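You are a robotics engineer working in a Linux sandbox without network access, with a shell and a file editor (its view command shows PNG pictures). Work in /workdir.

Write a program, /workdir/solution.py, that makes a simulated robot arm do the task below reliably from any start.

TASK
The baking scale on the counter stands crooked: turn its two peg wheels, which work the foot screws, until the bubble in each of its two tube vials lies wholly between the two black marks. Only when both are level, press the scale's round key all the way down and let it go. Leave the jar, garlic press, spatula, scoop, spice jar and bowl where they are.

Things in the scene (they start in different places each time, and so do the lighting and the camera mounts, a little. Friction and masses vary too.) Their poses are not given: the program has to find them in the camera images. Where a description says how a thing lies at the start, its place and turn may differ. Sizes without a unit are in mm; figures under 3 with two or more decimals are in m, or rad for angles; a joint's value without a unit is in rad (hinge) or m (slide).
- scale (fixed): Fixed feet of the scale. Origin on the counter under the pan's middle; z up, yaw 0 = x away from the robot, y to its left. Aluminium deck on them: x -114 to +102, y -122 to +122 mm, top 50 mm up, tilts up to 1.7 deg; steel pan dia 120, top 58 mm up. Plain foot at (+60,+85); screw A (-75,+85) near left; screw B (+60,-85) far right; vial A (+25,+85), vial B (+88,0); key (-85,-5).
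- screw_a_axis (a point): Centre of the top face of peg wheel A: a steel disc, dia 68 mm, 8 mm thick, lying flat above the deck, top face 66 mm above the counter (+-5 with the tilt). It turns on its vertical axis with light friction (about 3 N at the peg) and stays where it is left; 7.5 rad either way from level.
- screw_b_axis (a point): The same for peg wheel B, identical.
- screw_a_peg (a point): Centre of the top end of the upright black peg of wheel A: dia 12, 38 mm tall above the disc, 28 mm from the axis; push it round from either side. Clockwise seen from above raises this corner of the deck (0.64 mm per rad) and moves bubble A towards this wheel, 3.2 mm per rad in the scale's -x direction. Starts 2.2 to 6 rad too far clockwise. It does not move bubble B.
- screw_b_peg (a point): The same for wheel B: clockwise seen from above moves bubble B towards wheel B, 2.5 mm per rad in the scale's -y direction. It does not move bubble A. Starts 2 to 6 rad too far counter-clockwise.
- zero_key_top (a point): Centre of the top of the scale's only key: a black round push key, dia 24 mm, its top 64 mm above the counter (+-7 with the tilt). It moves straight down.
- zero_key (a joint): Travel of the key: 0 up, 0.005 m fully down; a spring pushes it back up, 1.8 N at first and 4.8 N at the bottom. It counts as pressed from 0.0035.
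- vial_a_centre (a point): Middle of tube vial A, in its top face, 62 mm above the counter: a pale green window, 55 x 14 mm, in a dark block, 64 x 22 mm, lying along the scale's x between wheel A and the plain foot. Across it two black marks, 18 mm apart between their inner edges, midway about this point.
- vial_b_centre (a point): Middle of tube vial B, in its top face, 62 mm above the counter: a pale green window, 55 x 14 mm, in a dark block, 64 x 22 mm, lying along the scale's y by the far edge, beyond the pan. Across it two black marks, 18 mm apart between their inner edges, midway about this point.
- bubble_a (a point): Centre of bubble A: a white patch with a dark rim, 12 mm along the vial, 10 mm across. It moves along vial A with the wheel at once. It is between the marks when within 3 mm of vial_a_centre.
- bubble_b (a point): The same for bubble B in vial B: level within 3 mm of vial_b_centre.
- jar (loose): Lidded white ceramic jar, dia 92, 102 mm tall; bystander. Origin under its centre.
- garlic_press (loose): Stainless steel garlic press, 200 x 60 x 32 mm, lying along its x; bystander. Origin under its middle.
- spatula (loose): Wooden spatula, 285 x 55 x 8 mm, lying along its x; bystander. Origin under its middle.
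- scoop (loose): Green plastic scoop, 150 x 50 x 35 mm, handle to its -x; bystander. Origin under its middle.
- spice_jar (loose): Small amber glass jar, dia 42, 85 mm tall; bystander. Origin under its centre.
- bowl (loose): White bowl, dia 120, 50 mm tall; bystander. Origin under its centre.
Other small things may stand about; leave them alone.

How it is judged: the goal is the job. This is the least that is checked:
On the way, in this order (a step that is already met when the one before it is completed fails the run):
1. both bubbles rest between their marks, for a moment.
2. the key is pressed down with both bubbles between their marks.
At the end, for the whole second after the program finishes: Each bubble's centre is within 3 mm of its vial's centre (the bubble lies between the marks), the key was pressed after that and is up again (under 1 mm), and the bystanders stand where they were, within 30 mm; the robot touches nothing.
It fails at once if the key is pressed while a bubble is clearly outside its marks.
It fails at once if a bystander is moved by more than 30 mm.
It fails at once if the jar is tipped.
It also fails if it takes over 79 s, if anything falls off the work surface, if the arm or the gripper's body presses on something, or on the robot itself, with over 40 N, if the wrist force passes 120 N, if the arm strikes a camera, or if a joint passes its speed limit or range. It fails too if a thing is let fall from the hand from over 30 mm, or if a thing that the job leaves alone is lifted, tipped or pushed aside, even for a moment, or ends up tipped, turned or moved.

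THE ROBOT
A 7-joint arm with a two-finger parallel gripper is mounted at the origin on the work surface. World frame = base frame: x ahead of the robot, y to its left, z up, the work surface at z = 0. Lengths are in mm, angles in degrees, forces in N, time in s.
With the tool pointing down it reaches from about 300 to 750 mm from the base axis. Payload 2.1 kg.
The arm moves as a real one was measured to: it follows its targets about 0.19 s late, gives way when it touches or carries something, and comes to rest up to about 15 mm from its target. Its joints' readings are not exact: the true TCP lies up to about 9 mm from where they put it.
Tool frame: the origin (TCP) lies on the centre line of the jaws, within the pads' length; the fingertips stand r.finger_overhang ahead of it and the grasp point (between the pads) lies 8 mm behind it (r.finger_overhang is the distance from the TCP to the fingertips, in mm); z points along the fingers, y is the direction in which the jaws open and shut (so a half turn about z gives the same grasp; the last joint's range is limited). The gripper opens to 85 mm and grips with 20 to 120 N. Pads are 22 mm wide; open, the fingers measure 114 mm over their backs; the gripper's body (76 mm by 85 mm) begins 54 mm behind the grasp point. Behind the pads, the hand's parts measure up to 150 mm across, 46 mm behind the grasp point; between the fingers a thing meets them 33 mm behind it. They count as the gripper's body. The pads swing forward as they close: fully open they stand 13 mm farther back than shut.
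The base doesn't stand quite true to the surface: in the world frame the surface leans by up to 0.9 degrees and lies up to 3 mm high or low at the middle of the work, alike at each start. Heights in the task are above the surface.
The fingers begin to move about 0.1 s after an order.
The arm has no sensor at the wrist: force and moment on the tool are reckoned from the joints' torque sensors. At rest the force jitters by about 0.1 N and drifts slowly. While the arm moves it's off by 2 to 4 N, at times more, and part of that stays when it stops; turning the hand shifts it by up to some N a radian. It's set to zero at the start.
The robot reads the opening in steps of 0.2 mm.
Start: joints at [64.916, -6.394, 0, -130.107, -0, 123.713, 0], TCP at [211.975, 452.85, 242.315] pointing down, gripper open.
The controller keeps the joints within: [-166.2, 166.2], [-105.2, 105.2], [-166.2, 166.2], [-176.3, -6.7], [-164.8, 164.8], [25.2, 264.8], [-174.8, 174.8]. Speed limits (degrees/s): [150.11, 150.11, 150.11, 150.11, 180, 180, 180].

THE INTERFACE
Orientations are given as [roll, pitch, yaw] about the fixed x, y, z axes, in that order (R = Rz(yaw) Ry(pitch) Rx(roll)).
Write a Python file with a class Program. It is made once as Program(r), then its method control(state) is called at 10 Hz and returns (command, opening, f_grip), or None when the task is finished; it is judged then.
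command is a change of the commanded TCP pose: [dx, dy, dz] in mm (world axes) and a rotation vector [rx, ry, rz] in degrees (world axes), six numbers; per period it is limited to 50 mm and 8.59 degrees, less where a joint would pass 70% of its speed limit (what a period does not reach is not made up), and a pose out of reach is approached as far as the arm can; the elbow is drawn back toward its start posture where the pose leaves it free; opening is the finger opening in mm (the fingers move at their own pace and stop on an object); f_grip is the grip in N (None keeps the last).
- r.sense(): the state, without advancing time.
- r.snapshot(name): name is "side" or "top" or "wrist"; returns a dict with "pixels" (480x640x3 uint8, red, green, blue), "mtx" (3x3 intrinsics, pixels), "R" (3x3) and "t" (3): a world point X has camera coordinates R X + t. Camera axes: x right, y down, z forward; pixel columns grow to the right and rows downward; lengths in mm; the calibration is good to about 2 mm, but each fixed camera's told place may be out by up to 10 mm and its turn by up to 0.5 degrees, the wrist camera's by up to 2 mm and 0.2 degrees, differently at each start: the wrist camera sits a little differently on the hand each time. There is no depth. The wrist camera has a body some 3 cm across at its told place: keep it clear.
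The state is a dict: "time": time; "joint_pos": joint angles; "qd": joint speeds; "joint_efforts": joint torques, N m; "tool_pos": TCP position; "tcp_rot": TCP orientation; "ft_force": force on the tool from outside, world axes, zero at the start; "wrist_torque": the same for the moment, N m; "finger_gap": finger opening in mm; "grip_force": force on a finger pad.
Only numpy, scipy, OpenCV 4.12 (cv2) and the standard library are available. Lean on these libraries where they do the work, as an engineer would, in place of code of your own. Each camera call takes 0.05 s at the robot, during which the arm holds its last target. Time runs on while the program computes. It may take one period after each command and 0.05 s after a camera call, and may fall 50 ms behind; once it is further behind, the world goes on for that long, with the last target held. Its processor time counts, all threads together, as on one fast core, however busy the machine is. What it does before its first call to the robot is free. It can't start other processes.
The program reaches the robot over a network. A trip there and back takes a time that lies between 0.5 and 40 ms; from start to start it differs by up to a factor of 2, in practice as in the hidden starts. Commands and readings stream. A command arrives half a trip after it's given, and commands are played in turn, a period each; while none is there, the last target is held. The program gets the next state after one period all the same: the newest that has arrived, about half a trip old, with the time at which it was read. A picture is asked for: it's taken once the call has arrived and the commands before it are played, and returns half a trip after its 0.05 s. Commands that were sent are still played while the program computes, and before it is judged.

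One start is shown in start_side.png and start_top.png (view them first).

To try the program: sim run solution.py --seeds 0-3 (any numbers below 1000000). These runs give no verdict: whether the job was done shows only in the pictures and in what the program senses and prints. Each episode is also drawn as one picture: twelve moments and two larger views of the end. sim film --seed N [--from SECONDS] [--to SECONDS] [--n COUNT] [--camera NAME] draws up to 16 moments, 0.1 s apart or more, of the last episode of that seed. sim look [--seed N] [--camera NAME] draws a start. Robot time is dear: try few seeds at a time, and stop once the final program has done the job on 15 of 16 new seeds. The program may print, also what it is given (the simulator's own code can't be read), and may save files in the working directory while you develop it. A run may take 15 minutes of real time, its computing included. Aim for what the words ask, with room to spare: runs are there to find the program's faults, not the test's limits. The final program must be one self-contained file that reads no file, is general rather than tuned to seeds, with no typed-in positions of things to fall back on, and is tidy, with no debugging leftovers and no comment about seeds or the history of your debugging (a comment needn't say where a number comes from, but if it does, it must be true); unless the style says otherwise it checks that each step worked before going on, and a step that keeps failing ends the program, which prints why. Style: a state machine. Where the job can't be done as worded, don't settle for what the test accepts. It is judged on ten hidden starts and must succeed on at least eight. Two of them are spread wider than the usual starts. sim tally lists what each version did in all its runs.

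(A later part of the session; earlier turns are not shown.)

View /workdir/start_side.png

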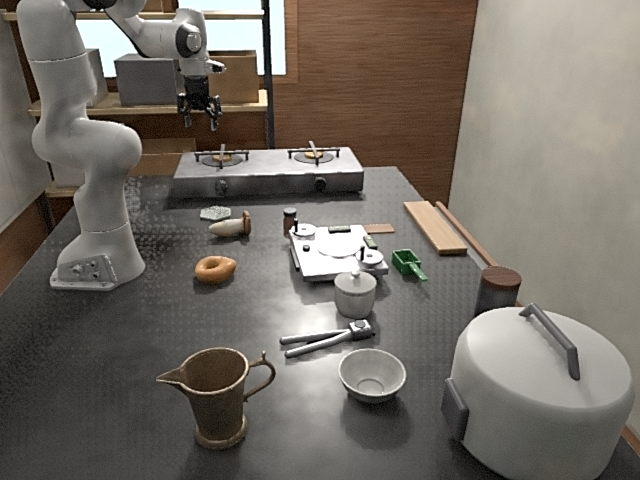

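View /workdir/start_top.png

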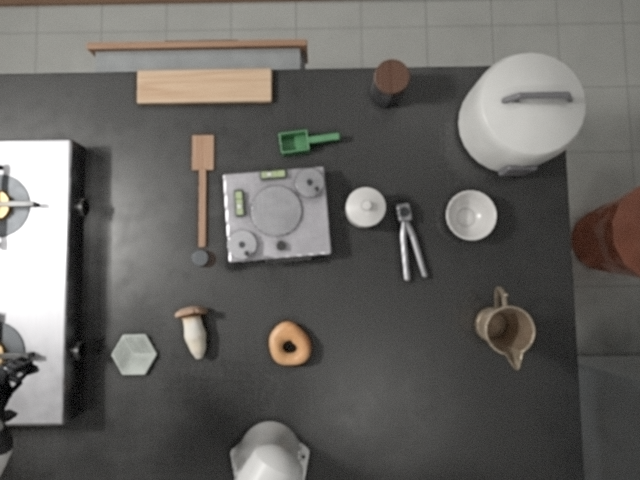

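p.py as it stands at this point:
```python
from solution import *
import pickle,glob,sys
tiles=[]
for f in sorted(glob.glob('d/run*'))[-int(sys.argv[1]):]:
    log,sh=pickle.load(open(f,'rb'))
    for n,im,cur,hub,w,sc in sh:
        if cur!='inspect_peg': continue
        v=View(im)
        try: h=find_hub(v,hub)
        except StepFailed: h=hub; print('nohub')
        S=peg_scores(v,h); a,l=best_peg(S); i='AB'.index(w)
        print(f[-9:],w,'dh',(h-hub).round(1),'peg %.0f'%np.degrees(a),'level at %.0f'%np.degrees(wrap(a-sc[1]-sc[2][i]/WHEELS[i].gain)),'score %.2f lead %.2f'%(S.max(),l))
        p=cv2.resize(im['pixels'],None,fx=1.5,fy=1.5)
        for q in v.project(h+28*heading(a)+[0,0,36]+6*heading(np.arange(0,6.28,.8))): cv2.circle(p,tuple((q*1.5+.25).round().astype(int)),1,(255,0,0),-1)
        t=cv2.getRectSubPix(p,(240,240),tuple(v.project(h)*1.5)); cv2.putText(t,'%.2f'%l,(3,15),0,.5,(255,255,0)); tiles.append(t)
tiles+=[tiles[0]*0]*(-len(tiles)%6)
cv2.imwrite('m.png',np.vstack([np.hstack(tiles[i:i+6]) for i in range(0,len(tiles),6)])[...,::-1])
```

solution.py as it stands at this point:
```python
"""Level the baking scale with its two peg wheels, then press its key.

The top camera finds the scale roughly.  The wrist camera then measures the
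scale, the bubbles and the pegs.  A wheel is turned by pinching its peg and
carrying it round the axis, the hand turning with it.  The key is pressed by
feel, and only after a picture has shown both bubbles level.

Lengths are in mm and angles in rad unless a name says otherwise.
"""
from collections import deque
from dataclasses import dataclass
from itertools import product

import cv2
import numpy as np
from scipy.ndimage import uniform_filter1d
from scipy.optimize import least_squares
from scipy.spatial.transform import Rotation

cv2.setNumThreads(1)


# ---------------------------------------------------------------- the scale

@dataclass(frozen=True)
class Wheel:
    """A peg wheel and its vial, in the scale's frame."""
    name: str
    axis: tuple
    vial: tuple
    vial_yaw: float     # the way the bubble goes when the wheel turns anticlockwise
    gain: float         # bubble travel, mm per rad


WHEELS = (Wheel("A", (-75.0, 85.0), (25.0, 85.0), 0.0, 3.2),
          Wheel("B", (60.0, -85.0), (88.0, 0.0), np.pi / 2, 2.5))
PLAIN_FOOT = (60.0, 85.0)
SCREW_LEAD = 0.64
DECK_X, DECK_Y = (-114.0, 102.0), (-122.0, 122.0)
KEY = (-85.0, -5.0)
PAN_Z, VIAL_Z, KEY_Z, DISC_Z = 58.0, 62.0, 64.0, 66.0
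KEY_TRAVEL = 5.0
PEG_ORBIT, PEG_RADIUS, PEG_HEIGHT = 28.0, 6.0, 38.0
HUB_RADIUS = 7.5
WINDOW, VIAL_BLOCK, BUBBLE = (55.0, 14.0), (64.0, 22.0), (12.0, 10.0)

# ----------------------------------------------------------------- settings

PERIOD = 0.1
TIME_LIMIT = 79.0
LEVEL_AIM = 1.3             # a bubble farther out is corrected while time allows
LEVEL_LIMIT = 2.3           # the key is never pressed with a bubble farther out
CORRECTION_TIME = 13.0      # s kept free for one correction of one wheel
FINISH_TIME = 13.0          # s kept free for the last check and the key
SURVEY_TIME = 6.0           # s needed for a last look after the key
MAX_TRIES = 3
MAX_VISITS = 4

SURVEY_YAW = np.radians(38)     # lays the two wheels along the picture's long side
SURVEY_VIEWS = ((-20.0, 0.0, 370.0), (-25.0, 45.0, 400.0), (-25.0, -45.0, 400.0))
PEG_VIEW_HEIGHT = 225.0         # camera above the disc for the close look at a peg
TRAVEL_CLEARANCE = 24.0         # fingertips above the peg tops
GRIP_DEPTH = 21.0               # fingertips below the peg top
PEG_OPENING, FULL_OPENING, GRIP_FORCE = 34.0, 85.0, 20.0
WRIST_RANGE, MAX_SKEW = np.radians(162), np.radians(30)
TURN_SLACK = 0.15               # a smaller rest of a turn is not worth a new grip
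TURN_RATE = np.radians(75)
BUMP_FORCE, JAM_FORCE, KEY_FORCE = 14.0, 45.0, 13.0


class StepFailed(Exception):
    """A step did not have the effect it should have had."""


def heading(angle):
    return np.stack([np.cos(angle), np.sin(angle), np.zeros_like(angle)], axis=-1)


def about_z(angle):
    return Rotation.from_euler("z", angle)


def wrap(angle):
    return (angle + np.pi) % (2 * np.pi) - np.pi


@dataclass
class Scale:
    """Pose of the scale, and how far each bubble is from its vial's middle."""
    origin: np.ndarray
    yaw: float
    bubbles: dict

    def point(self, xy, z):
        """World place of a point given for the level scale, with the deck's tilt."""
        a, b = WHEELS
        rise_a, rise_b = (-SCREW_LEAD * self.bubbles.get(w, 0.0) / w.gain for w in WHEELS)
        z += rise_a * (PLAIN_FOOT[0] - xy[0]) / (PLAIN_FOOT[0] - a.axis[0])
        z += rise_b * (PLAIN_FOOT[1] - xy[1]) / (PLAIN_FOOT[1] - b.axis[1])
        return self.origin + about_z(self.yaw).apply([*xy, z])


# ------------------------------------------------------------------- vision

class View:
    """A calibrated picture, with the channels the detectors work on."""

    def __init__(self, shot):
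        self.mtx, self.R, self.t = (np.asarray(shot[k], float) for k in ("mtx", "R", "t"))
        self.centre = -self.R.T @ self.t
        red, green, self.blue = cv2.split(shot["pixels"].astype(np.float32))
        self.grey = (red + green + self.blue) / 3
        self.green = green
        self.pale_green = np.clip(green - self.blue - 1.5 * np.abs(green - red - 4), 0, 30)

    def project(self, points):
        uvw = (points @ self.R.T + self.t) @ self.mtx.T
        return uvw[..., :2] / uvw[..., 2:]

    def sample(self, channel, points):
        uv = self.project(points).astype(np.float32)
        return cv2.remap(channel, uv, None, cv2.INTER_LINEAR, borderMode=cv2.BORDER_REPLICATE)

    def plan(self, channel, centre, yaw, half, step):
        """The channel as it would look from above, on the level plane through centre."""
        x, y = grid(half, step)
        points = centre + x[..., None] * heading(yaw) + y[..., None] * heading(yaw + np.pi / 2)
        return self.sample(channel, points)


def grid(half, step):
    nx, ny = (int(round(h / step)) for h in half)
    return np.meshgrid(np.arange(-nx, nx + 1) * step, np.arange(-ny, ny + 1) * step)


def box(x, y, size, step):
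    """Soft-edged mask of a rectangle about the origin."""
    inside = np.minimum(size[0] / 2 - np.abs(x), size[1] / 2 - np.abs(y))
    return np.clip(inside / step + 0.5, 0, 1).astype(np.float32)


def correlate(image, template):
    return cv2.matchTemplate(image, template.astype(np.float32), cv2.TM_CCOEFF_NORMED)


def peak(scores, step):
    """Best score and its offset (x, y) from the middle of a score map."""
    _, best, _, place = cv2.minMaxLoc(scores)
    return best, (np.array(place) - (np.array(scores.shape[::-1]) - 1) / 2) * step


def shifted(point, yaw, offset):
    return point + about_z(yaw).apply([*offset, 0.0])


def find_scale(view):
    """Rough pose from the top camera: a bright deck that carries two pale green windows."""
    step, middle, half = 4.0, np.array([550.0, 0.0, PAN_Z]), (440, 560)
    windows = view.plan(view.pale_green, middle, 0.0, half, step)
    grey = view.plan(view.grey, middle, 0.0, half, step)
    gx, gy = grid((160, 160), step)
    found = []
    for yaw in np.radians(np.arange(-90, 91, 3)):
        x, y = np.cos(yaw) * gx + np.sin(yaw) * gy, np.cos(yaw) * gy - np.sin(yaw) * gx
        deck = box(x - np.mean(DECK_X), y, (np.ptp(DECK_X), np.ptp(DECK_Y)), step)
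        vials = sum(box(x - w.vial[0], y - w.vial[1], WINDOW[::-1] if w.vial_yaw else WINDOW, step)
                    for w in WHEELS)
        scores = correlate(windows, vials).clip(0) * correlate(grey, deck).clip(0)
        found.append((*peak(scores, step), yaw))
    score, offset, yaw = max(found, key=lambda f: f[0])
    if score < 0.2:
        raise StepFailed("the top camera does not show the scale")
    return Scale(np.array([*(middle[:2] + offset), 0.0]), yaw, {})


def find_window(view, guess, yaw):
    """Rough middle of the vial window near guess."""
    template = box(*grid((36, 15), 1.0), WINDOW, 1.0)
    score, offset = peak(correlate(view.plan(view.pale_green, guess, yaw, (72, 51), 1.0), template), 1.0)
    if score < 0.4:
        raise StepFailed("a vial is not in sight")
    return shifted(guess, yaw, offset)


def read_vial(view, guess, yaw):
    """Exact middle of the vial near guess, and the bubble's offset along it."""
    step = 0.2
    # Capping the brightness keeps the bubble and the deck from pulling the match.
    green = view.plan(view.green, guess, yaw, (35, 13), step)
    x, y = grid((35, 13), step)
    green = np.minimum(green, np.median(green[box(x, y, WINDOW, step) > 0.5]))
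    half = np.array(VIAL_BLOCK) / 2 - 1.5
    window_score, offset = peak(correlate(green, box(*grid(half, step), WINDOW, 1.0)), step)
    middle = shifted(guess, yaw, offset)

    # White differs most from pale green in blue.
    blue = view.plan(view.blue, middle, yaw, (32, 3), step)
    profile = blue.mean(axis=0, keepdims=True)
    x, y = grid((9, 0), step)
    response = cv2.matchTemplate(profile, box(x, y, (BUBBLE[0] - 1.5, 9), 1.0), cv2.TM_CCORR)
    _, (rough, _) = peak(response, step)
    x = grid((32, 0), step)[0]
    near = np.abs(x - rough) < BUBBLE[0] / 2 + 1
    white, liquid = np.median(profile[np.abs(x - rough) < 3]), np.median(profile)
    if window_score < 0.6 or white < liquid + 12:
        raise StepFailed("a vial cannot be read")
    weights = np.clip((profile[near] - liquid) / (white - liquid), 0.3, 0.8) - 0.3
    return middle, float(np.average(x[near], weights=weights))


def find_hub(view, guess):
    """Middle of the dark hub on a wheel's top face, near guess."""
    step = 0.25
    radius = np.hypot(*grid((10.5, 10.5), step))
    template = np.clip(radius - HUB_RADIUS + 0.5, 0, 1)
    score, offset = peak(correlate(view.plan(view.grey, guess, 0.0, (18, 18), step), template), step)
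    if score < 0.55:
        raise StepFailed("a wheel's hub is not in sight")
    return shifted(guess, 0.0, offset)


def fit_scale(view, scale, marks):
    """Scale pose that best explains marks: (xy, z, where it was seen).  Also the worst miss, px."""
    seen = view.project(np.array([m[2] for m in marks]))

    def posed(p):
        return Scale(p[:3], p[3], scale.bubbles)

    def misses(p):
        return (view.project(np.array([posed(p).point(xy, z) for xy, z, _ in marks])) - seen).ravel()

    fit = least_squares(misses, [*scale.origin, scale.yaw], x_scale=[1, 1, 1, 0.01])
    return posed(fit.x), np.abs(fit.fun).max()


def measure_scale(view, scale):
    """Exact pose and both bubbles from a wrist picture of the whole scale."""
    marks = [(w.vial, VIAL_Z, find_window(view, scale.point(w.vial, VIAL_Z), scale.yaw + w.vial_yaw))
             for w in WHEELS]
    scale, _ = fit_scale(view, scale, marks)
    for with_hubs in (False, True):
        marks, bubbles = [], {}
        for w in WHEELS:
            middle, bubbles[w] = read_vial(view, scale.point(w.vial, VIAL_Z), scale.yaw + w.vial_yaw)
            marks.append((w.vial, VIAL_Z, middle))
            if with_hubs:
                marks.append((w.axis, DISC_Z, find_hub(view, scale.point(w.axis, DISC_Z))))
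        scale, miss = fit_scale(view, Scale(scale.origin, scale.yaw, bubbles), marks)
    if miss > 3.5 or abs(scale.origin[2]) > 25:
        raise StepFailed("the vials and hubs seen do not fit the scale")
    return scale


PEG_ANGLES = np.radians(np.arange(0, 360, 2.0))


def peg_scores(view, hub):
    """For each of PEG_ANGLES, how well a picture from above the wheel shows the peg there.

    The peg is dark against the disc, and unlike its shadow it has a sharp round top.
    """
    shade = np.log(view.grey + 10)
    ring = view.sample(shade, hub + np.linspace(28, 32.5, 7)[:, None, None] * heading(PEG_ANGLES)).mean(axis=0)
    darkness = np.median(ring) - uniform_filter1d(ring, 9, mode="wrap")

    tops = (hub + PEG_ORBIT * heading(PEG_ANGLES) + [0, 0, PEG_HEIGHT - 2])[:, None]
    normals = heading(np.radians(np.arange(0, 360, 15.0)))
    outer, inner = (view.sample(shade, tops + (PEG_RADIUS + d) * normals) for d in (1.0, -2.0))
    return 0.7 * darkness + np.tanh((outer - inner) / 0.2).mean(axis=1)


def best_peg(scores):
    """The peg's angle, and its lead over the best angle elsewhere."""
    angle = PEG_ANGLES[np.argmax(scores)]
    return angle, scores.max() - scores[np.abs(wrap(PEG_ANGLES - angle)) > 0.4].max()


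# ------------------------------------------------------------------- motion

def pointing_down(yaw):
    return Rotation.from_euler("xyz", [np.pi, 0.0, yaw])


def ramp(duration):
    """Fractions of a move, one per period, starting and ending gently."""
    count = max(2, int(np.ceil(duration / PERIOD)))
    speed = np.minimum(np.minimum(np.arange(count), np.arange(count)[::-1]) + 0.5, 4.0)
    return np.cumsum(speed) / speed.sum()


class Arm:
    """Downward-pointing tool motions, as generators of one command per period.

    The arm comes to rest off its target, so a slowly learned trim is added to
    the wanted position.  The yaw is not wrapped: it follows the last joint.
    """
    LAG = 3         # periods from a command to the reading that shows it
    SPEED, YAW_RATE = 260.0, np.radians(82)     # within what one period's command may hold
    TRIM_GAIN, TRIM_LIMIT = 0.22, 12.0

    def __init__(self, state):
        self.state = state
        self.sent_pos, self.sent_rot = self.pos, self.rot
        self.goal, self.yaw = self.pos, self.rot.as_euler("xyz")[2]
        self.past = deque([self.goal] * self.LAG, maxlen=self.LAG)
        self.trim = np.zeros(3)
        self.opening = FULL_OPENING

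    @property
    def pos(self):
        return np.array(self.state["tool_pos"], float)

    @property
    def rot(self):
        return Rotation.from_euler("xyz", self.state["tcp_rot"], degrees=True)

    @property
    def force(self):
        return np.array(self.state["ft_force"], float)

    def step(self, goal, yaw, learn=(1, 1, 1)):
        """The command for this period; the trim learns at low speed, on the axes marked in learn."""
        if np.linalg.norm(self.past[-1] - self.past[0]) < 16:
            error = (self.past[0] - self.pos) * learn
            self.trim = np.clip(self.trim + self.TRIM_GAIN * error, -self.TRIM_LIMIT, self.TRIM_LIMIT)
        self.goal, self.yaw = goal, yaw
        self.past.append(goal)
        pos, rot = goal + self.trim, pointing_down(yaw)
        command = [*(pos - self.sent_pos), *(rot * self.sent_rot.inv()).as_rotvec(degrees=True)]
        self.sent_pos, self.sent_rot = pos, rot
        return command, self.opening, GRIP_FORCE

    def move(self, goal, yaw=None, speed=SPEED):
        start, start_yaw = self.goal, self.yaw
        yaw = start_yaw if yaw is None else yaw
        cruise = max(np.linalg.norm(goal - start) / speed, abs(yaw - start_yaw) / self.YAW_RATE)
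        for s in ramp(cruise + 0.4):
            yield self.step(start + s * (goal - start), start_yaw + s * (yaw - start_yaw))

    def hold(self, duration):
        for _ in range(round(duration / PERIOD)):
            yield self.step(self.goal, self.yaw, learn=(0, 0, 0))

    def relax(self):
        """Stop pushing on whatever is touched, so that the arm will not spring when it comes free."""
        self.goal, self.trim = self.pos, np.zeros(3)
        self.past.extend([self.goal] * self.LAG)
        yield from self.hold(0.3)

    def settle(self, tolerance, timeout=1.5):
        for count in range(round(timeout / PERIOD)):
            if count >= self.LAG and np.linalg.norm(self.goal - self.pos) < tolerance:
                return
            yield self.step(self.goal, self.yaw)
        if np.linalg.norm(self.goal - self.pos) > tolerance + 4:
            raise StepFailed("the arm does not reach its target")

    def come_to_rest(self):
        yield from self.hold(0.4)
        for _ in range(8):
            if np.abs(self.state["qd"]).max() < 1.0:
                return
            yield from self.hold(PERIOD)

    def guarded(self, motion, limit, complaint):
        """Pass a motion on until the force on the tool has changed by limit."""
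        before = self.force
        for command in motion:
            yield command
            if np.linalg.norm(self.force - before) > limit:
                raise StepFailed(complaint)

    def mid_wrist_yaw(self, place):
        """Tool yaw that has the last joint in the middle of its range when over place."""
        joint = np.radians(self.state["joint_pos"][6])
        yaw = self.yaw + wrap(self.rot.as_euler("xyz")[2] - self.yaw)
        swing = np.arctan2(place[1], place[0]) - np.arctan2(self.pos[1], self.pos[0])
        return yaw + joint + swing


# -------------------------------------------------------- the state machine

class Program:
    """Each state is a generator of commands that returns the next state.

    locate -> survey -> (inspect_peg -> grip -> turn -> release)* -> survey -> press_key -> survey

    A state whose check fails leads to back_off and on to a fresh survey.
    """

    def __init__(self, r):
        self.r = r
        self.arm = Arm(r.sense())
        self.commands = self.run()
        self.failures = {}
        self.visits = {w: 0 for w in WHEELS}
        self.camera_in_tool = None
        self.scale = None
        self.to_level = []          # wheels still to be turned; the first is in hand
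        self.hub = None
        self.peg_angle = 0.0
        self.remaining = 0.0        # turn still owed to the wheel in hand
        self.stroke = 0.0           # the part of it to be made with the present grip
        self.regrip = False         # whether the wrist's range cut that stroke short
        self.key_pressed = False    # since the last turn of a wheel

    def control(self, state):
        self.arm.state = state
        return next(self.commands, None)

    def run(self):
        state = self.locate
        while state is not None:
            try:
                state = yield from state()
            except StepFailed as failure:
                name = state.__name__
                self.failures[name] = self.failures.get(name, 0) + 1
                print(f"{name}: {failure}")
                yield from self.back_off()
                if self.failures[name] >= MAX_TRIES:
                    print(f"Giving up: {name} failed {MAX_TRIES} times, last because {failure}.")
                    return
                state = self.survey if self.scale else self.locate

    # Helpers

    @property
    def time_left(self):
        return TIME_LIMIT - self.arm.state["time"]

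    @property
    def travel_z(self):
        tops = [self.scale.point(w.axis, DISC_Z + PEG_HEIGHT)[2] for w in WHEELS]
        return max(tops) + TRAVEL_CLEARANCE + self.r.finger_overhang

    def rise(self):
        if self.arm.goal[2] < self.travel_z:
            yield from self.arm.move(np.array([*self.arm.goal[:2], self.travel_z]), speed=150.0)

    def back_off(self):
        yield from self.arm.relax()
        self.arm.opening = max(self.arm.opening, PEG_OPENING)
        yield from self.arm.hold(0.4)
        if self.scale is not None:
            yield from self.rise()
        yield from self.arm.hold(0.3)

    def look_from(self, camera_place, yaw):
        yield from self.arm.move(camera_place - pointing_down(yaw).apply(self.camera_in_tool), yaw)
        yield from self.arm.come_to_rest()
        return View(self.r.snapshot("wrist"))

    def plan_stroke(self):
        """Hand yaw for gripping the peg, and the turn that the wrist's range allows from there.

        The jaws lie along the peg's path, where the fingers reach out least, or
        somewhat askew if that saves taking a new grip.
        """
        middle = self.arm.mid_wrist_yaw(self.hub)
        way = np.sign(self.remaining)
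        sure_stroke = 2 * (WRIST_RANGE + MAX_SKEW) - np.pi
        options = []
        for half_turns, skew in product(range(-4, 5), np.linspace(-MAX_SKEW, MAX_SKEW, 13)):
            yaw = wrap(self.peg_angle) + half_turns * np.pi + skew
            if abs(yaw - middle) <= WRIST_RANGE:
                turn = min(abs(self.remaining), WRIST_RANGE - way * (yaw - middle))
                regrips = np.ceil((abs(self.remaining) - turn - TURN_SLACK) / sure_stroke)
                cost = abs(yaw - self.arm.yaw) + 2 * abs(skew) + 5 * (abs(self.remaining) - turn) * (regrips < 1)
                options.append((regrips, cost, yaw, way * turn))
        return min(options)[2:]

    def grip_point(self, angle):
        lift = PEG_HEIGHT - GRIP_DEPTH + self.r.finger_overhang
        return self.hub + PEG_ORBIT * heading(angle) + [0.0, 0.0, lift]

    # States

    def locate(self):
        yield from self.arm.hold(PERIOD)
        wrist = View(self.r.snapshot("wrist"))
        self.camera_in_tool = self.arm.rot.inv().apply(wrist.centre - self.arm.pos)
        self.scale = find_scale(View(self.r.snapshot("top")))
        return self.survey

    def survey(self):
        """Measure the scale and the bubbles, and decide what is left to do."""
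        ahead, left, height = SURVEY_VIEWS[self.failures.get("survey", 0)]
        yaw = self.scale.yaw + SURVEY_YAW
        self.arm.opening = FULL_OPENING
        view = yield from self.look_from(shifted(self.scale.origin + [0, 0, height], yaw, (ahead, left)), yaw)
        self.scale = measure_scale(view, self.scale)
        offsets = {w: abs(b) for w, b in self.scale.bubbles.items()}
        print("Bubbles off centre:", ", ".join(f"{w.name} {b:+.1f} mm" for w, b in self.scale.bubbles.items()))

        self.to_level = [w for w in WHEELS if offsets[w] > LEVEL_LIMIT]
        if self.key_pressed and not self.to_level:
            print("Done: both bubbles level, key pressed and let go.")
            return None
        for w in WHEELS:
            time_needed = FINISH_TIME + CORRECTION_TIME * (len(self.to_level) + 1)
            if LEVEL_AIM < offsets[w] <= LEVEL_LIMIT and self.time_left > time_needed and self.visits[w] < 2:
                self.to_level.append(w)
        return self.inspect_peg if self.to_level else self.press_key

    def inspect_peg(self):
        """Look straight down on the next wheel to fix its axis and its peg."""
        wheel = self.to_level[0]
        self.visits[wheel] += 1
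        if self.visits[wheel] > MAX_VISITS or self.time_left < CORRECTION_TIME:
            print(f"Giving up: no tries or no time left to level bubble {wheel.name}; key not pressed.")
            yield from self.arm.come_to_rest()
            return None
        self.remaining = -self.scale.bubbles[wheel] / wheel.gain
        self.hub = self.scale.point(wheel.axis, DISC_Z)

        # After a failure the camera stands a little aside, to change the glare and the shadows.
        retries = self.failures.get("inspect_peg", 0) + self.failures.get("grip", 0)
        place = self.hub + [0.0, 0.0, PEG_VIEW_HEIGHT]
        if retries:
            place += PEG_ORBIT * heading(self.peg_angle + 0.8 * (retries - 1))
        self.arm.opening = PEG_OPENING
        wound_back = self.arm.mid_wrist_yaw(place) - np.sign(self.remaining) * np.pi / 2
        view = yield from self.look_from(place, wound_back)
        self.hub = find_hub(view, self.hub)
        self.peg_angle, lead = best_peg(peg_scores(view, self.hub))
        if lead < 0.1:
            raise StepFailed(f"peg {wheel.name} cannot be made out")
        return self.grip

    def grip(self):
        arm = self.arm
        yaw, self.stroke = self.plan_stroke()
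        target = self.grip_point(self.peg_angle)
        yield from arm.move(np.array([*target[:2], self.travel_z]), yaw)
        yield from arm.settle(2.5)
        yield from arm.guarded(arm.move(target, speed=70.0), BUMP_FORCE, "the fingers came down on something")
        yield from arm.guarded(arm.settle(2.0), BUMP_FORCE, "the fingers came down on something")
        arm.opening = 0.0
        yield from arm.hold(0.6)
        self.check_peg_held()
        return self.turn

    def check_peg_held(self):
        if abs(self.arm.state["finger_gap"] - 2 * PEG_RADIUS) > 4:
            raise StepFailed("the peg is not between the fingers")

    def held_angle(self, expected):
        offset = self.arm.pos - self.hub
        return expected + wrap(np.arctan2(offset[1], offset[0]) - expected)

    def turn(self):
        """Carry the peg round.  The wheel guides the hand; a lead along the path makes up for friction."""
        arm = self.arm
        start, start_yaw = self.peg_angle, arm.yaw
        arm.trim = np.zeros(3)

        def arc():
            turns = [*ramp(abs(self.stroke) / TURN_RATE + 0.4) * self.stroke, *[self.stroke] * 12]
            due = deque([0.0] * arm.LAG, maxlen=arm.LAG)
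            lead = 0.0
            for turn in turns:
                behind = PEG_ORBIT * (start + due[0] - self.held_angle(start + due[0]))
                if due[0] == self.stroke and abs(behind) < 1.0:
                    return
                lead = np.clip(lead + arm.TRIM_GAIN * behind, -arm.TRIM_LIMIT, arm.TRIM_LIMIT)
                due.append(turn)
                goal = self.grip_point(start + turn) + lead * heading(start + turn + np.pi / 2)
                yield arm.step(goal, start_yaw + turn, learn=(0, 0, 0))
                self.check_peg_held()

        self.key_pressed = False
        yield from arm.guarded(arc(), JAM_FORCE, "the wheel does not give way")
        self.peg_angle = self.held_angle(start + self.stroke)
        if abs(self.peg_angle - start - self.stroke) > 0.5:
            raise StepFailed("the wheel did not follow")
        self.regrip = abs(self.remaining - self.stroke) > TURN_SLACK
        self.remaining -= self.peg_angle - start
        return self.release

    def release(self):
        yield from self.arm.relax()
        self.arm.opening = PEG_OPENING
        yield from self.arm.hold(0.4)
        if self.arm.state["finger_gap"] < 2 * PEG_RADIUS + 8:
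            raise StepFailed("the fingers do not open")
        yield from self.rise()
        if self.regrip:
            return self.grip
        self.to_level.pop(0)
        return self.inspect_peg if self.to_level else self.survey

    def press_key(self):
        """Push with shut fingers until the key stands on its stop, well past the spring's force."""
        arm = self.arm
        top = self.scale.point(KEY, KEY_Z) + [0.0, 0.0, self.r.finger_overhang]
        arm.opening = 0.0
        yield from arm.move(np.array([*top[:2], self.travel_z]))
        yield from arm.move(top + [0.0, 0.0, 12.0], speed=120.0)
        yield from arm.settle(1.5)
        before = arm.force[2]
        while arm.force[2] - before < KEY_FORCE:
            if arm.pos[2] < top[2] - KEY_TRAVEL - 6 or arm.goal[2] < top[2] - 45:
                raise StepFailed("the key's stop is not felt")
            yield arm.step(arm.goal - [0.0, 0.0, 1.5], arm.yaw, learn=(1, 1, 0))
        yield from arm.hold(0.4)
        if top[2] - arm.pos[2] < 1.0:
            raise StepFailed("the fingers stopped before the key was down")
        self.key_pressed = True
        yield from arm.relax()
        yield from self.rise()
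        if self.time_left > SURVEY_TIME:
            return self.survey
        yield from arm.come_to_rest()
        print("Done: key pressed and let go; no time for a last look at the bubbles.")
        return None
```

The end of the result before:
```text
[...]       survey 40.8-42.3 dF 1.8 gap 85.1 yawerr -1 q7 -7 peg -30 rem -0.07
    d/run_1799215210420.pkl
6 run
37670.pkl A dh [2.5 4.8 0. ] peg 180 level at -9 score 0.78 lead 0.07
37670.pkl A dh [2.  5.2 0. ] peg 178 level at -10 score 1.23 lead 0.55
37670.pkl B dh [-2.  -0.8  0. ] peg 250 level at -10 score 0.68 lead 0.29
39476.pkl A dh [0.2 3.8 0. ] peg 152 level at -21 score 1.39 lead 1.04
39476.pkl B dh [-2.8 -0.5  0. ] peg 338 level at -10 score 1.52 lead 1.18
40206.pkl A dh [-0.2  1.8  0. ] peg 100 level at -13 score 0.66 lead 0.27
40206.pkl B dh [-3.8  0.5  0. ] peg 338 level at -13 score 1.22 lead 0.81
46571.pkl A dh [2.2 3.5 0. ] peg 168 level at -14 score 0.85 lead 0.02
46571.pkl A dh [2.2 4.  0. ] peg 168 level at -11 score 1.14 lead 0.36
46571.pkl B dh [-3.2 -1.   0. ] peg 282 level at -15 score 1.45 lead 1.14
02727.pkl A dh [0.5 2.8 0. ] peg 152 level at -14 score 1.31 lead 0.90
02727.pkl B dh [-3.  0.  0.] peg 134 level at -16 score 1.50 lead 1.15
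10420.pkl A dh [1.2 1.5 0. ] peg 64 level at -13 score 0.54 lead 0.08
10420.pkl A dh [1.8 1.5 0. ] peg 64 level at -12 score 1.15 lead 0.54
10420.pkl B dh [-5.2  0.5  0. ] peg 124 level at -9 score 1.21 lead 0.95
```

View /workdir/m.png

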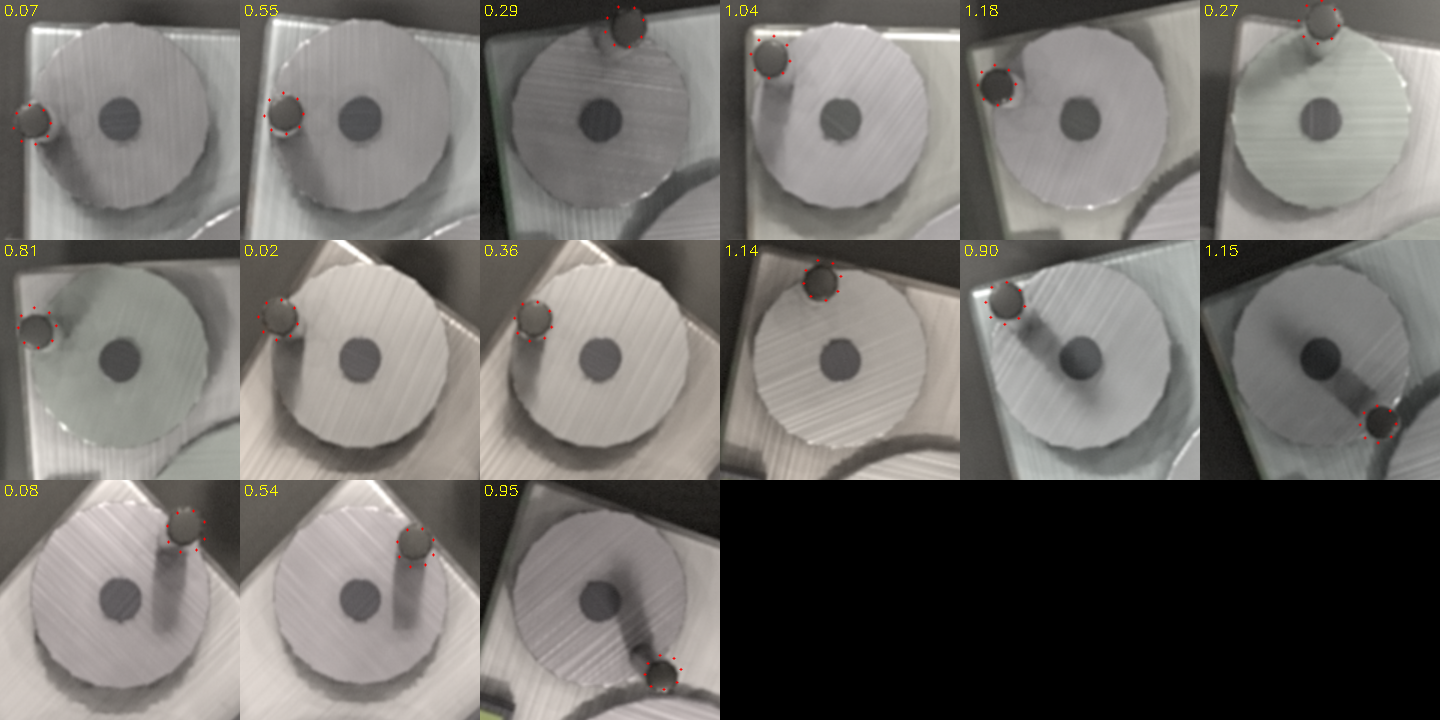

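```bash
cd /workdir; cat > q.py <<'E'
from solution import *
import pickle,glob,sys
np.set_printoptions(precision=2,suppress=True,linewidth=220)
D=[]
for f in sorted(glob.glob('d/run*')):
    log,sh=pickle.load(open(f,'rb'))
    for n,im,cur,hub,w,sc in sh:
        if cur=='inspect_peg':
            v=View(im); h=find_hub(v,hub); D.append((v,h,best_peg(peg_scores(v,h))[0]))
def sc(v,hub,R,H,soft,p,wd):
    shade=cv2.GaussianBlur(np.log(v.grey+10),(0,0),.7)
    a=np.radians(np.arange(0,360,10.)); n=heading(a); t=heading(a+np.pi/2); out=[]
    for orb in (27,28,29):
        P=(hub+orb*heading(PEG_ANGLES)+[0,0,H])[:,None]+R*n
        gr=v.sample(shade,P+.6*n)-v.sample(shade,P-.6*n); gt=v.sample(shade,P+.6*t)-v.sample(shade,P-.6*t)
        m=np.hypot(gr,gt)+1e-6; c=gr/m
        if p==0: e=c**3
        elif p==1: e=np.clip(c,0,1)**4
        else: e=2*c*c-1
        out.append((e*m/(m+soft)).mean(1))
    ring = v.sample(shade, hub + np.linspace(28, 32.5, 7)[:, None, None] * heading(PEG_ANGLES)).mean(axis=0)
    return np.max(out,0)+wd*(np.median(ring) - uniform_filter1d(ring, 9, mode="wrap"))
res=[]
for R in (4.6,5,5.4,5.8):
 for H in (36,38):
  for soft in (.03,.1):
   for p in (0,1,2):
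    L=[];B=[]
    for v,h,a in D:
        S=sc(v,h,R,H,soft,p,0); near=abs(wrap(PEG_ANGLES-a))
        B.append(S[near<.1].max()); L.append(S[near>.4].max())
    B=np.array(B);L=np.array(L); res.append((((B-L)/B).min(),R,H,soft,p,B.min(),np.median(B),L.max(),(B-L).min()))
print(len(D)); print(np.array(sorted(res)[::-1][:14]))
E
python3 q.py
```

```text
27
[[ 0.43  5.4  36.    0.1   2.    0.39  0.59  0.36  0.17]
 [ 0.35  5.4  36.    0.03  2.    0.49  0.69  0.47  0.18]
 [ 0.34  5.4  36.    0.1   1.    0.31  0.59  0.44  0.11]
 [ 0.34  5.4  38.    0.1   1.    0.32  0.55  0.46  0.12]
 [ 0.32  5.8  36.    0.1   2.    0.36  0.53  0.31  0.12]
 [ 0.31  5.   36.    0.1   2.    0.37  0.52  0.4   0.16]
 [ 0.31  5.4  38.    0.1   2.    0.37  0.56  0.39  0.12]
 [ 0.3   5.8  36.    0.1   1.    0.29  0.51  0.37  0.09]
 [ 0.3   5.8  38.    0.1   1.    0.27  0.48  0.37  0.08]
 [ 0.29  5.   36.    0.03  2.    0.45  0.65  0.49  0.17]
 [ 0.28  5.   38.    0.1   2.    0.39  0.5   0.4   0.11]
 [ 0.28  5.8  36.    0.03  2.    0.45  0.64  0.4   0.12]
 [ 0.26  5.4  38.    0.03  2.    0.47  0.63  0.51  0.13]
 [ 0.26  5.   38.    0.03  2.    0.43  0.64  0.5   0.14]]
```

```bash
cd /workdir; python3 - <<'E'
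exec(open('ed.py').read())
rep("from scipy.ndimage import uniform_filter1d\n","")
between("def peg_scores","def best_peg",'''def peg_scores(view, hub):
    """For each of PEG_ANGLES, how well a picture from above the wheel shows the peg there.

    Unlike its shadow, the peg's top has a sharp edge that faces outward all the way round.
    """
    shade = cv2.GaussianBlur(np.log(view.grey + 10), (0, 0), 0.7)
    around = np.radians(np.arange(0, 360, 10.0))
    outward, along = heading(around), heading(around + np.pi / 2)
    scores = []
    for orbit in PEG_ORBIT + np.array([-1.0, 0.0, 1.0]):
        tops = hub + orbit * heading(PEG_ANGLES) + [0.0, 0.0, PEG_EDGE_HEIGHT]
        edge = tops[:, None] + PEG_EDGE_RADIUS * outward
        radial, tangential = (view.sample(shade, edge + 0.6 * d) - view.sample(shade, edge - 0.6 * d)
                              for d in (outward, along))
        strength = np.hypot(radial, tangential) + 1e-6
        scores.append(((radial ** 2 - tangential ** 2) / (strength * (strength + 0.1))).mean(axis=1))
    return np.max(scores, axis=0)


''')
rep("HUB_RADIUS = 7.5\n","PEG_EDGE_RADIUS, PEG_EDGE_HEIGHT = 5.4, 36.0    # where its rounded top shows an edge\nHUB_RADIUS = 7.5\n")
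rep('''def find_hub(view, guess):
    """Middle of the dark hub on a wheel's top face, near guess."""''','''def find_hub(view, guess, reach):
    """Middle of the dark hub on a wheel's top face, within reach of guess."""''')
rep('''    score, offset = peak(correlate(view.plan(view.grey, guess, 0.0, (18, 18), step), template), step)
''','''    grey = view.plan(view.grey, guess, 0.0, (10.5 + reach, 10.5 + reach), step)
    score, offset = peak(correlate(grey, template), step)
''')
rep('''                marks.append((w.axis, DISC_Z, find_hub(view, scale.point(w.axis, DISC_Z))))
''','''                with suppress(StepFailed):      # glare may hide a hub; the vials alone will do
                    marks.append((w.axis, DISC_Z, find_hub(view, scale.point(w.axis, DISC_Z), 7.0)))
''')
rep("from dataclasses","from contextlib import suppress\nfrom dataclasses")
rep("(-25.0, 45.0, 400.0), (-25.0, -45.0, 400.0))","(-25.0, 75.0, 390.0), (-25.0, -75.0, 390.0))")
rep("SURVEY_VIEWS = (","# Camera places (ahead, left, height) over the scale; the later ones dodge glare.\nSURVEY_VIEWS = (")
between("        # After a failure the camera stands","    def grip(self)",'''        self.arm.opening = PEG_OPENING
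        wound_back = self.arm.mid_wrist_yaw(self.hub) - np.sign(self.remaining) * np.pi / 2

        # After a failure the camera stands aside, to change the glare and the shadows.
        retries = self.failures.get("inspect_peg", 0) + self.failures.get("grip", 0)
        aside = min(retries, 1) * 35.0 * heading(2.5 * retries)
        above = np.array([0.0, 0.0, PEG_VIEW_HEIGHT])
        view = yield from self.look_from(self.hub + aside + above, wound_back)
        self.hub = find_hub(view, self.hub, 11.0)
        scores = peg_scores(view, self.hub)
        self.peg_angle, lead = best_peg(scores)
        if lead < 0.25:
            view = yield from self.look_from(self.hub + PEG_ORBIT * heading(self.peg_angle) + above, wound_back)
            self.peg_angle, lead = best_peg(scores + peg_scores(view, find_hub(view, self.hub, 7.0)))
        if lead < 0.15:
            raise StepFailed(f"peg {wheel.name} cannot be made out")
        return self.grip

''')
rep("wheel.axis, DISC_Z)\n\n        self.arm.opening","wheel.axis, DISC_Z)\n        self.arm.opening")
rep('''        self.arm.opening = max(self.arm.opening, PEG_OPENING)
''','''        if self.arm.state["finger_gap"] > PEG_RADIUS / 2:
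            self.arm.opening = max(self.arm.opening, PEG_OPENING)
''')
save()
E
sed -i 's/find_hub(v,hub)/find_hub(v,hub,11)/' p.py; cat solution.py devtail.py > dev.py; sim run dev.py --seeds 100-107 | grep -v -e locate -e drawn -e printed -e '  survey ' ; python3 p.py 8
```

View /workdir/m.png

```text
seed 100: ran (41.8 s, 0.07 s of it while the program computed)
  peaks (forces smoothed over 0.04 s; joint_speed as a share of its limit): {'wrist_N': 15.59, 'joint_speed': 0.49}
    Bubbles off centre: A -7.3 mm, B +10.4 mm
      inspect_peg 4.0-7.2 dF 3.7 gap 33.9 yawerr 0 q7 84 peg 220 rem 2.28
      grip 7.2-11.1 dF 6.8 gap 11.2 yawerr 0 q7 158 peg 220 rem 2.28
      turn 11.1-14.5 dF 13.2 gap 11.2 yawerr -1 q7 33 peg 360 rem -0.16
      inspect_peg 16.0-18.9 dF 4.0 gap 33.9 yawerr -1 q7 -84 peg 228 rem -4.15
      grip 18.9-22.5 dF 6.9 gap 11.0 yawerr 1 q7 -76 peg 228 rem -4.15
      turn 22.5-26.4 dF 12.1 gap 11.0 yawerr 1 q7 149 peg -3 rem -0.11
    Bubbles off centre: A -0.2 mm, B +0.2 mm
      press_key 32.0-38.8 dF 16.4 gap 0.0 yawerr -0 q7 -31 peg -3 rem -0.11
    Bubbles off centre: A -0.2 mm, B +0.2 mm
    Done: both bubbles level, key pressed and let go.
    d/run_1799215362331.pkl
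seed 101: ran (39.1 s, 0.07 s of it while the program computed)
  peaks (forces smoothed over 0.04 s; joint_speed as a share of its limit): {'wrist_N': 14.27, 'joint_speed': 0.45}
    Bubbles off centre: A -9.9 mm, B +6.3 mm
      inspect_peg 3.9-7.2 dF 4.8 gap 33.9 yawerr 0 q7 84 peg 184 rem 3.09
      grip 7.2-11.4 dF 4.7 gap 11.0 yawerr -1 q7 18 peg 184 rem 3.09
      turn 11.4-15.4 dF 8.0 gap 11.0 yawerr -1 q7 -159 peg 371 rem -0.17
      inspect_peg 16.9-19.0 dF 3.4 gap 33.9 yawerr 1 q7 -88 peg 148 rem -2.52
      grip 19.0-22.8 dF 2.7 gap 11.0 yawerr -1 q7 -145 peg 148 rem -2.52
      turn 22.8-26.4 dF 9.2 gap 11.0 yawerr 1 q7 -9 peg 8 rem -0.07
    Bubbles off centre: A -0.2 mm, B -0.1 mm
      press_key 29.5-36.2 dF 15.3 gap 0.0 yawerr -1 q7 -50 peg 8 rem -0.07
    Bubbles off centre: A -0.1 mm, B -0.0 mm
    Done: both bubbles level, key pressed and let go.
    d/run_1799215355857.pkl
seed 102: ran (41.33 s, 0.05 s of it while the program computed)
  peaks (forces smoothed over 0.04 s; joint_speed as a share of its limit): {'wrist_N': 13.99, 'joint_speed': 0.45}
    Bubbles off centre: A -14.6 mm, B +10.7 mm
      inspect_peg 3.8-6.9 dF 2.5 gap 33.9 yawerr 0 q7 81 peg 94 rem 4.56
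      grip 6.9-10.6 dF 5.7 gap 11.2 yawerr 0 q7 106 peg 94 rem 4.56
      turn 10.6-14.7 dF 9.8 gap 11.2 yawerr -2 q7 -158 peg 353 rem 0.03
      inspect_peg 16.2-18.2 dF 2.7 gap 33.9 yawerr 1 q7 -86 peg 246 rem -4.27
      grip 18.2-21.5 dF 5.7 gap 11.2 yawerr -0 q7 -87 peg 246 rem -4.27
      turn 21.5-26.4 dF 9.7 gap 11.2 yawerr 0 q7 155 peg 8 rem -0.13
    Bubbles off centre: A -0.3 mm, B +0.2 mm
      press_key 32.1-38.5 dF 15.5 gap 0.0 yawerr -1 q7 -43 peg 8 rem -0.13
    Bubbles off centre: A -0.2 mm, B +0.3 mm
    Done: both bubbles level, key pressed and let go.
    d/run_1799215359186.pkl
seed 103: ran (51.31 s, 0.07 s of it while the program computed)
  peaks (forces smoothed over 0.04 s; joint_speed as a share of its limit): {'wrist_N': 15.65, 'joint_speed': 0.47}
    Bubbles off centre: A -16.5 mm, B +14.4 mm
      inspect_peg 4.1-7.3 dF 2.7 gap 33.9 yawerr 0 q7 84 peg 46 rem 5.17
      grip 7.3-12.1 dF 2.5 gap 11.0 yawerr 0 q7 144 peg 46 rem 5.17
      turn 12.1-16.7 dF 8.9 gap 11.0 yawerr -2 q7 -149 peg 340 rem 0.03
      inspect_peg 18.2-20.1 dF 1.9 gap 33.9 yawerr 1 q7 -88 peg 318 rem -5.74
      grip 20.1-24.3 dF 3.2 gap 11.0 yawerr -1 q7 -147 peg 318 rem -5.74
      turn 24.3-30.1 dF 11.0 gap 11.0 yawerr 0 q7 156 peg 11 rem -0.39
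      grip 31.6-34.8 dF 8.1 gap 11.2 yawerr -0 q7 145 peg 11 rem -0.39
      turn 34.8-36.0 dF 9.0 gap 11.2 yawerr 1 q7 164 peg -7 rem -0.06
    Bubbles off centre: A -0.6 mm, B +0.2 mm
      press_key 41.7-48.4 dF 17.0 gap 0.0 yawerr -0 q7 -36 peg -7 rem -0.06
    Bubbles off centre: A -0.7 mm, B +0.1 mm
    Done: both bubbles level, key pressed and let go.
    d/run_1799215373981.pkl
seed 104: ran (38.59 s, 0.06 s of it while the program computed)
  peaks (forces smoothed over 0.04 s; joint_speed as a share of its limit): {'wrist_N': 15.24, 'joint_speed': 0.47}
    Bubbles off centre: A -10.7 mm, B +7.9 mm
      inspect_peg 3.8-6.6 dF 1.9 gap 33.9 yawerr 0 q7 83 peg 138 rem 3.33
      grip 6.6-10.6 dF 3.8 gap 11.0 yawerr -1 q7 69 peg 138 rem 3.33
      turn 10.6-14.8 dF 8.4 gap 11.0 yawerr -0 q7 -124 peg 336 rem -0.13
      inspect_peg 16.3-17.9 dF 3.8 gap 33.9 yawerr 1 q7 -87 peg 156 rem -3.16
      grip 17.9-21.8 dF 4.3 gap 11.0 yawerr -1 q7 -153 peg 156 rem -3.16
      turn 21.8-25.9 dF 8.3 gap 11.0 yawerr 1 q7 19 peg -22 rem -0.06
    Bubbles off centre: A -0.3 mm, B +0.0 mm
      press_key 29.0-35.7 dF 15.7 gap 0.0 yawerr 0 q7 -11 peg -22 rem -0.06
    Bubbles off centre: A -0.2 mm, B +0.0 mm
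    Done: both bubbles level, key pressed and let go.
    d/run_1799215418063.pkl
seed 105: ran (43.6 s, 0.08 s of it while the program computed)
  peaks (forces smoothed over 0.04 s; joint_speed as a share of its limit): {'wrist_N': 15.02, 'joint_speed': 0.46}
    Bubbles off centre: A -11.0 mm, B +13.2 mm
      inspect_peg 3.8-6.9 dF 4.4 gap 33.9 yawerr 0 q7 84 peg 150 rem 3.44
      grip 6.9-10.9 dF 6.3 gap 11.0 yawerr -1 q7 59 peg 150 rem 3.44
      turn 10.9-15.2 dF 9.8 gap 11.0 yawerr -0 q7 -138 peg 352 rem -0.09
      inspect_peg 16.7-18.5 dF 2.0 gap 33.9 yawerr 1 q7 -89 peg 304 rem -5.28
      grip 18.5-22.7 dF 3.0 gap 11.0 yawerr -1 q7 -139 peg 304 rem -5.28
      turn 22.7-28.4 dF 10.0 gap 11.0 yawerr 1 q7 156 peg 8 rem -0.11
    Bubbles off centre: A -0.0 mm, B +0.5 mm
      press_key 34.0-40.7 dF 15.6 gap 0.0 yawerr -0 q7 -25 peg 8 rem -0.11
    Bubbles off centre: A -0.0 mm, B +0.2 mm
    Done: both bubbles level, key pressed and let go.
    d/run_1799215429491.pkl
seed 106: ran (46.09 s, 0.07 s of it while the program computed)
  peaks (forces smoothed over 0.04 s; joint_speed as a share of its limit): {'wrist_N': 15.13, 'joint_speed': 0.48}
    Bubbles off centre: A -18.1 mm, B +14.1 mm
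      inspect_peg 4.3-7.5 dF 4.0 gap 33.9 yawerr 0 q7 84 peg 18 rem 5.67
      grip 7.5-12.4 dF 3.2 gap 11.0 yawerr 0 q7 162 peg 18 rem 5.67
      turn 12.4-17.4 dF 13.8 gap 11.0 yawerr -2 q7 -159 peg 340 rem 0.04
      inspect_peg 18.9-21.0 dF 3.9 gap 33.9 yawerr 1 q7 -87 peg 306 rem -5.65
      grip 21.0-24.8 dF 5.0 gap 11.0 yawerr -1 q7 -161 peg 306 rem -5.65
      turn 24.8-30.8 dF 9.4 gap 11.0 yawerr 0 q7 155 peg -12 rem -0.10
    Bubbles off centre: A -0.6 mm, B +0.1 mm
      press_key 36.5-43.2 dF 16.2 gap 0.0 yawerr -0 q7 -37 peg -12 rem -0.10
    Bubbles off centre: A -0.4 mm, B +0.1 mm
    Done: both bubbles level, key pressed and let go.
    d/run_1799215435120.pkl
seed 107: ran (50.48 s, 0.06 s of it while the program computed)
  peaks (forces smoothed over 0.04 s; joint_speed as a share of its limit): {'wrist_N': 17.76, 'joint_speed': 0.46}
    Bubbles off centre: A -12.6 mm, B +14.6 mm
      inspect_peg 3.9-6.8 dF 3.0 gap 33.9 yawerr 1 q7 81 peg 120 rem 3.94
      grip 6.8-11.6 dF 4.3 gap 11.0 yawerr 0 q7 82 peg 120 rem 3.94
      turn 11.6-15.3 dF 7.8 gap 11.0 yawerr -2 q7 -145 peg 344 rem 0.03
      inspect_peg 16.8-18.7 dF 3.6 gap 33.9 yawerr 1 q7 -86 peg 318 rem -5.85
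      grip 18.7-22.8 dF 2.8 gap 11.0 yawerr -1 q7 -143 peg 318 rem -5.85
      turn 22.8-28.5 dF 9.8 gap 11.2 yawerr 0 q7 157 peg 19 rem -0.63
      grip 30.0-33.4 dF 10.5 gap 11.2 yawerr -1 q7 129 peg 19 rem -0.63
      turn 33.4-35.4 dF 9.2 gap 11.2 yawerr 1 q7 161 peg -15 rem -0.04
    Bubbles off centre: A -0.3 mm, B -0.2 mm
      press_key 41.0-47.6 dF 17.3 gap 0.0 yawerr -0 q7 -21 peg -15 rem -0.04
    Bubbles off centre: A -0.3 mm, B -0.0 mm
    Done: both bubbles level, key pressed and let go.
    d/run_1799215452158.pkl
8 run
55857.pkl A dh [0.2 2.  0. ] peg 184 level at -16 score 0.55 lead 0.41
55857.pkl B dh [-3.5 -0.5  0. ] peg 148 level at -14 score 0.62 lead 0.49
59186.pkl A dh [0.2 5.  0. ] peg 94 level at -14 score 0.45 lead 0.30
59186.pkl B dh [-2.2 -1.   0. ] peg 246 level at -9 score 0.67 lead 0.54
62331.pkl A dh [0.5 1.2 0. ] peg 220 level at -15 score 0.68 lead 0.55
62331.pkl B dh [-3.5  1.   0. ] peg 228 level at -16 score 0.69 lead 0.51
73981.pkl A dh [1.8 1.2 0. ] peg 46 level at -16 score 0.60 lead 0.44
73981.pkl B dh [-4.5 -0.5  0. ] peg 318 level at -9 score 0.59 lead 0.45
18063.pkl A dh [0.2 1.8 0. ] peg 138 level at -19 score 0.47 lead 0.26
18063.pkl B dh [-4.2  0.5  0. ] peg 156 level at -13 score 0.60 lead 0.46
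29491.pkl A dh [3.  3.8 0. ] peg 150 level at -18 score 0.62 lead 0.50
29491.pkl B dh [-3.5 -2.   0. ] peg 304 level at -4 score 0.48 lead 0.35
35120.pkl A dh [1.5 4.  0. ] peg 18 level at -11 score 0.63 lead 0.44
35120.pkl B dh [-3.5  0.5  0. ] peg 306 level at -11 score 0.72 lead 0.52
52158.pkl A dh [1.8 4.2 0. ] peg 120 level at -7 score 0.50 lead 0.38
52158.pkl B dh [-3.2 -0.2  0. ] peg 318 level at -10 score 0.64 lead 0.48
```

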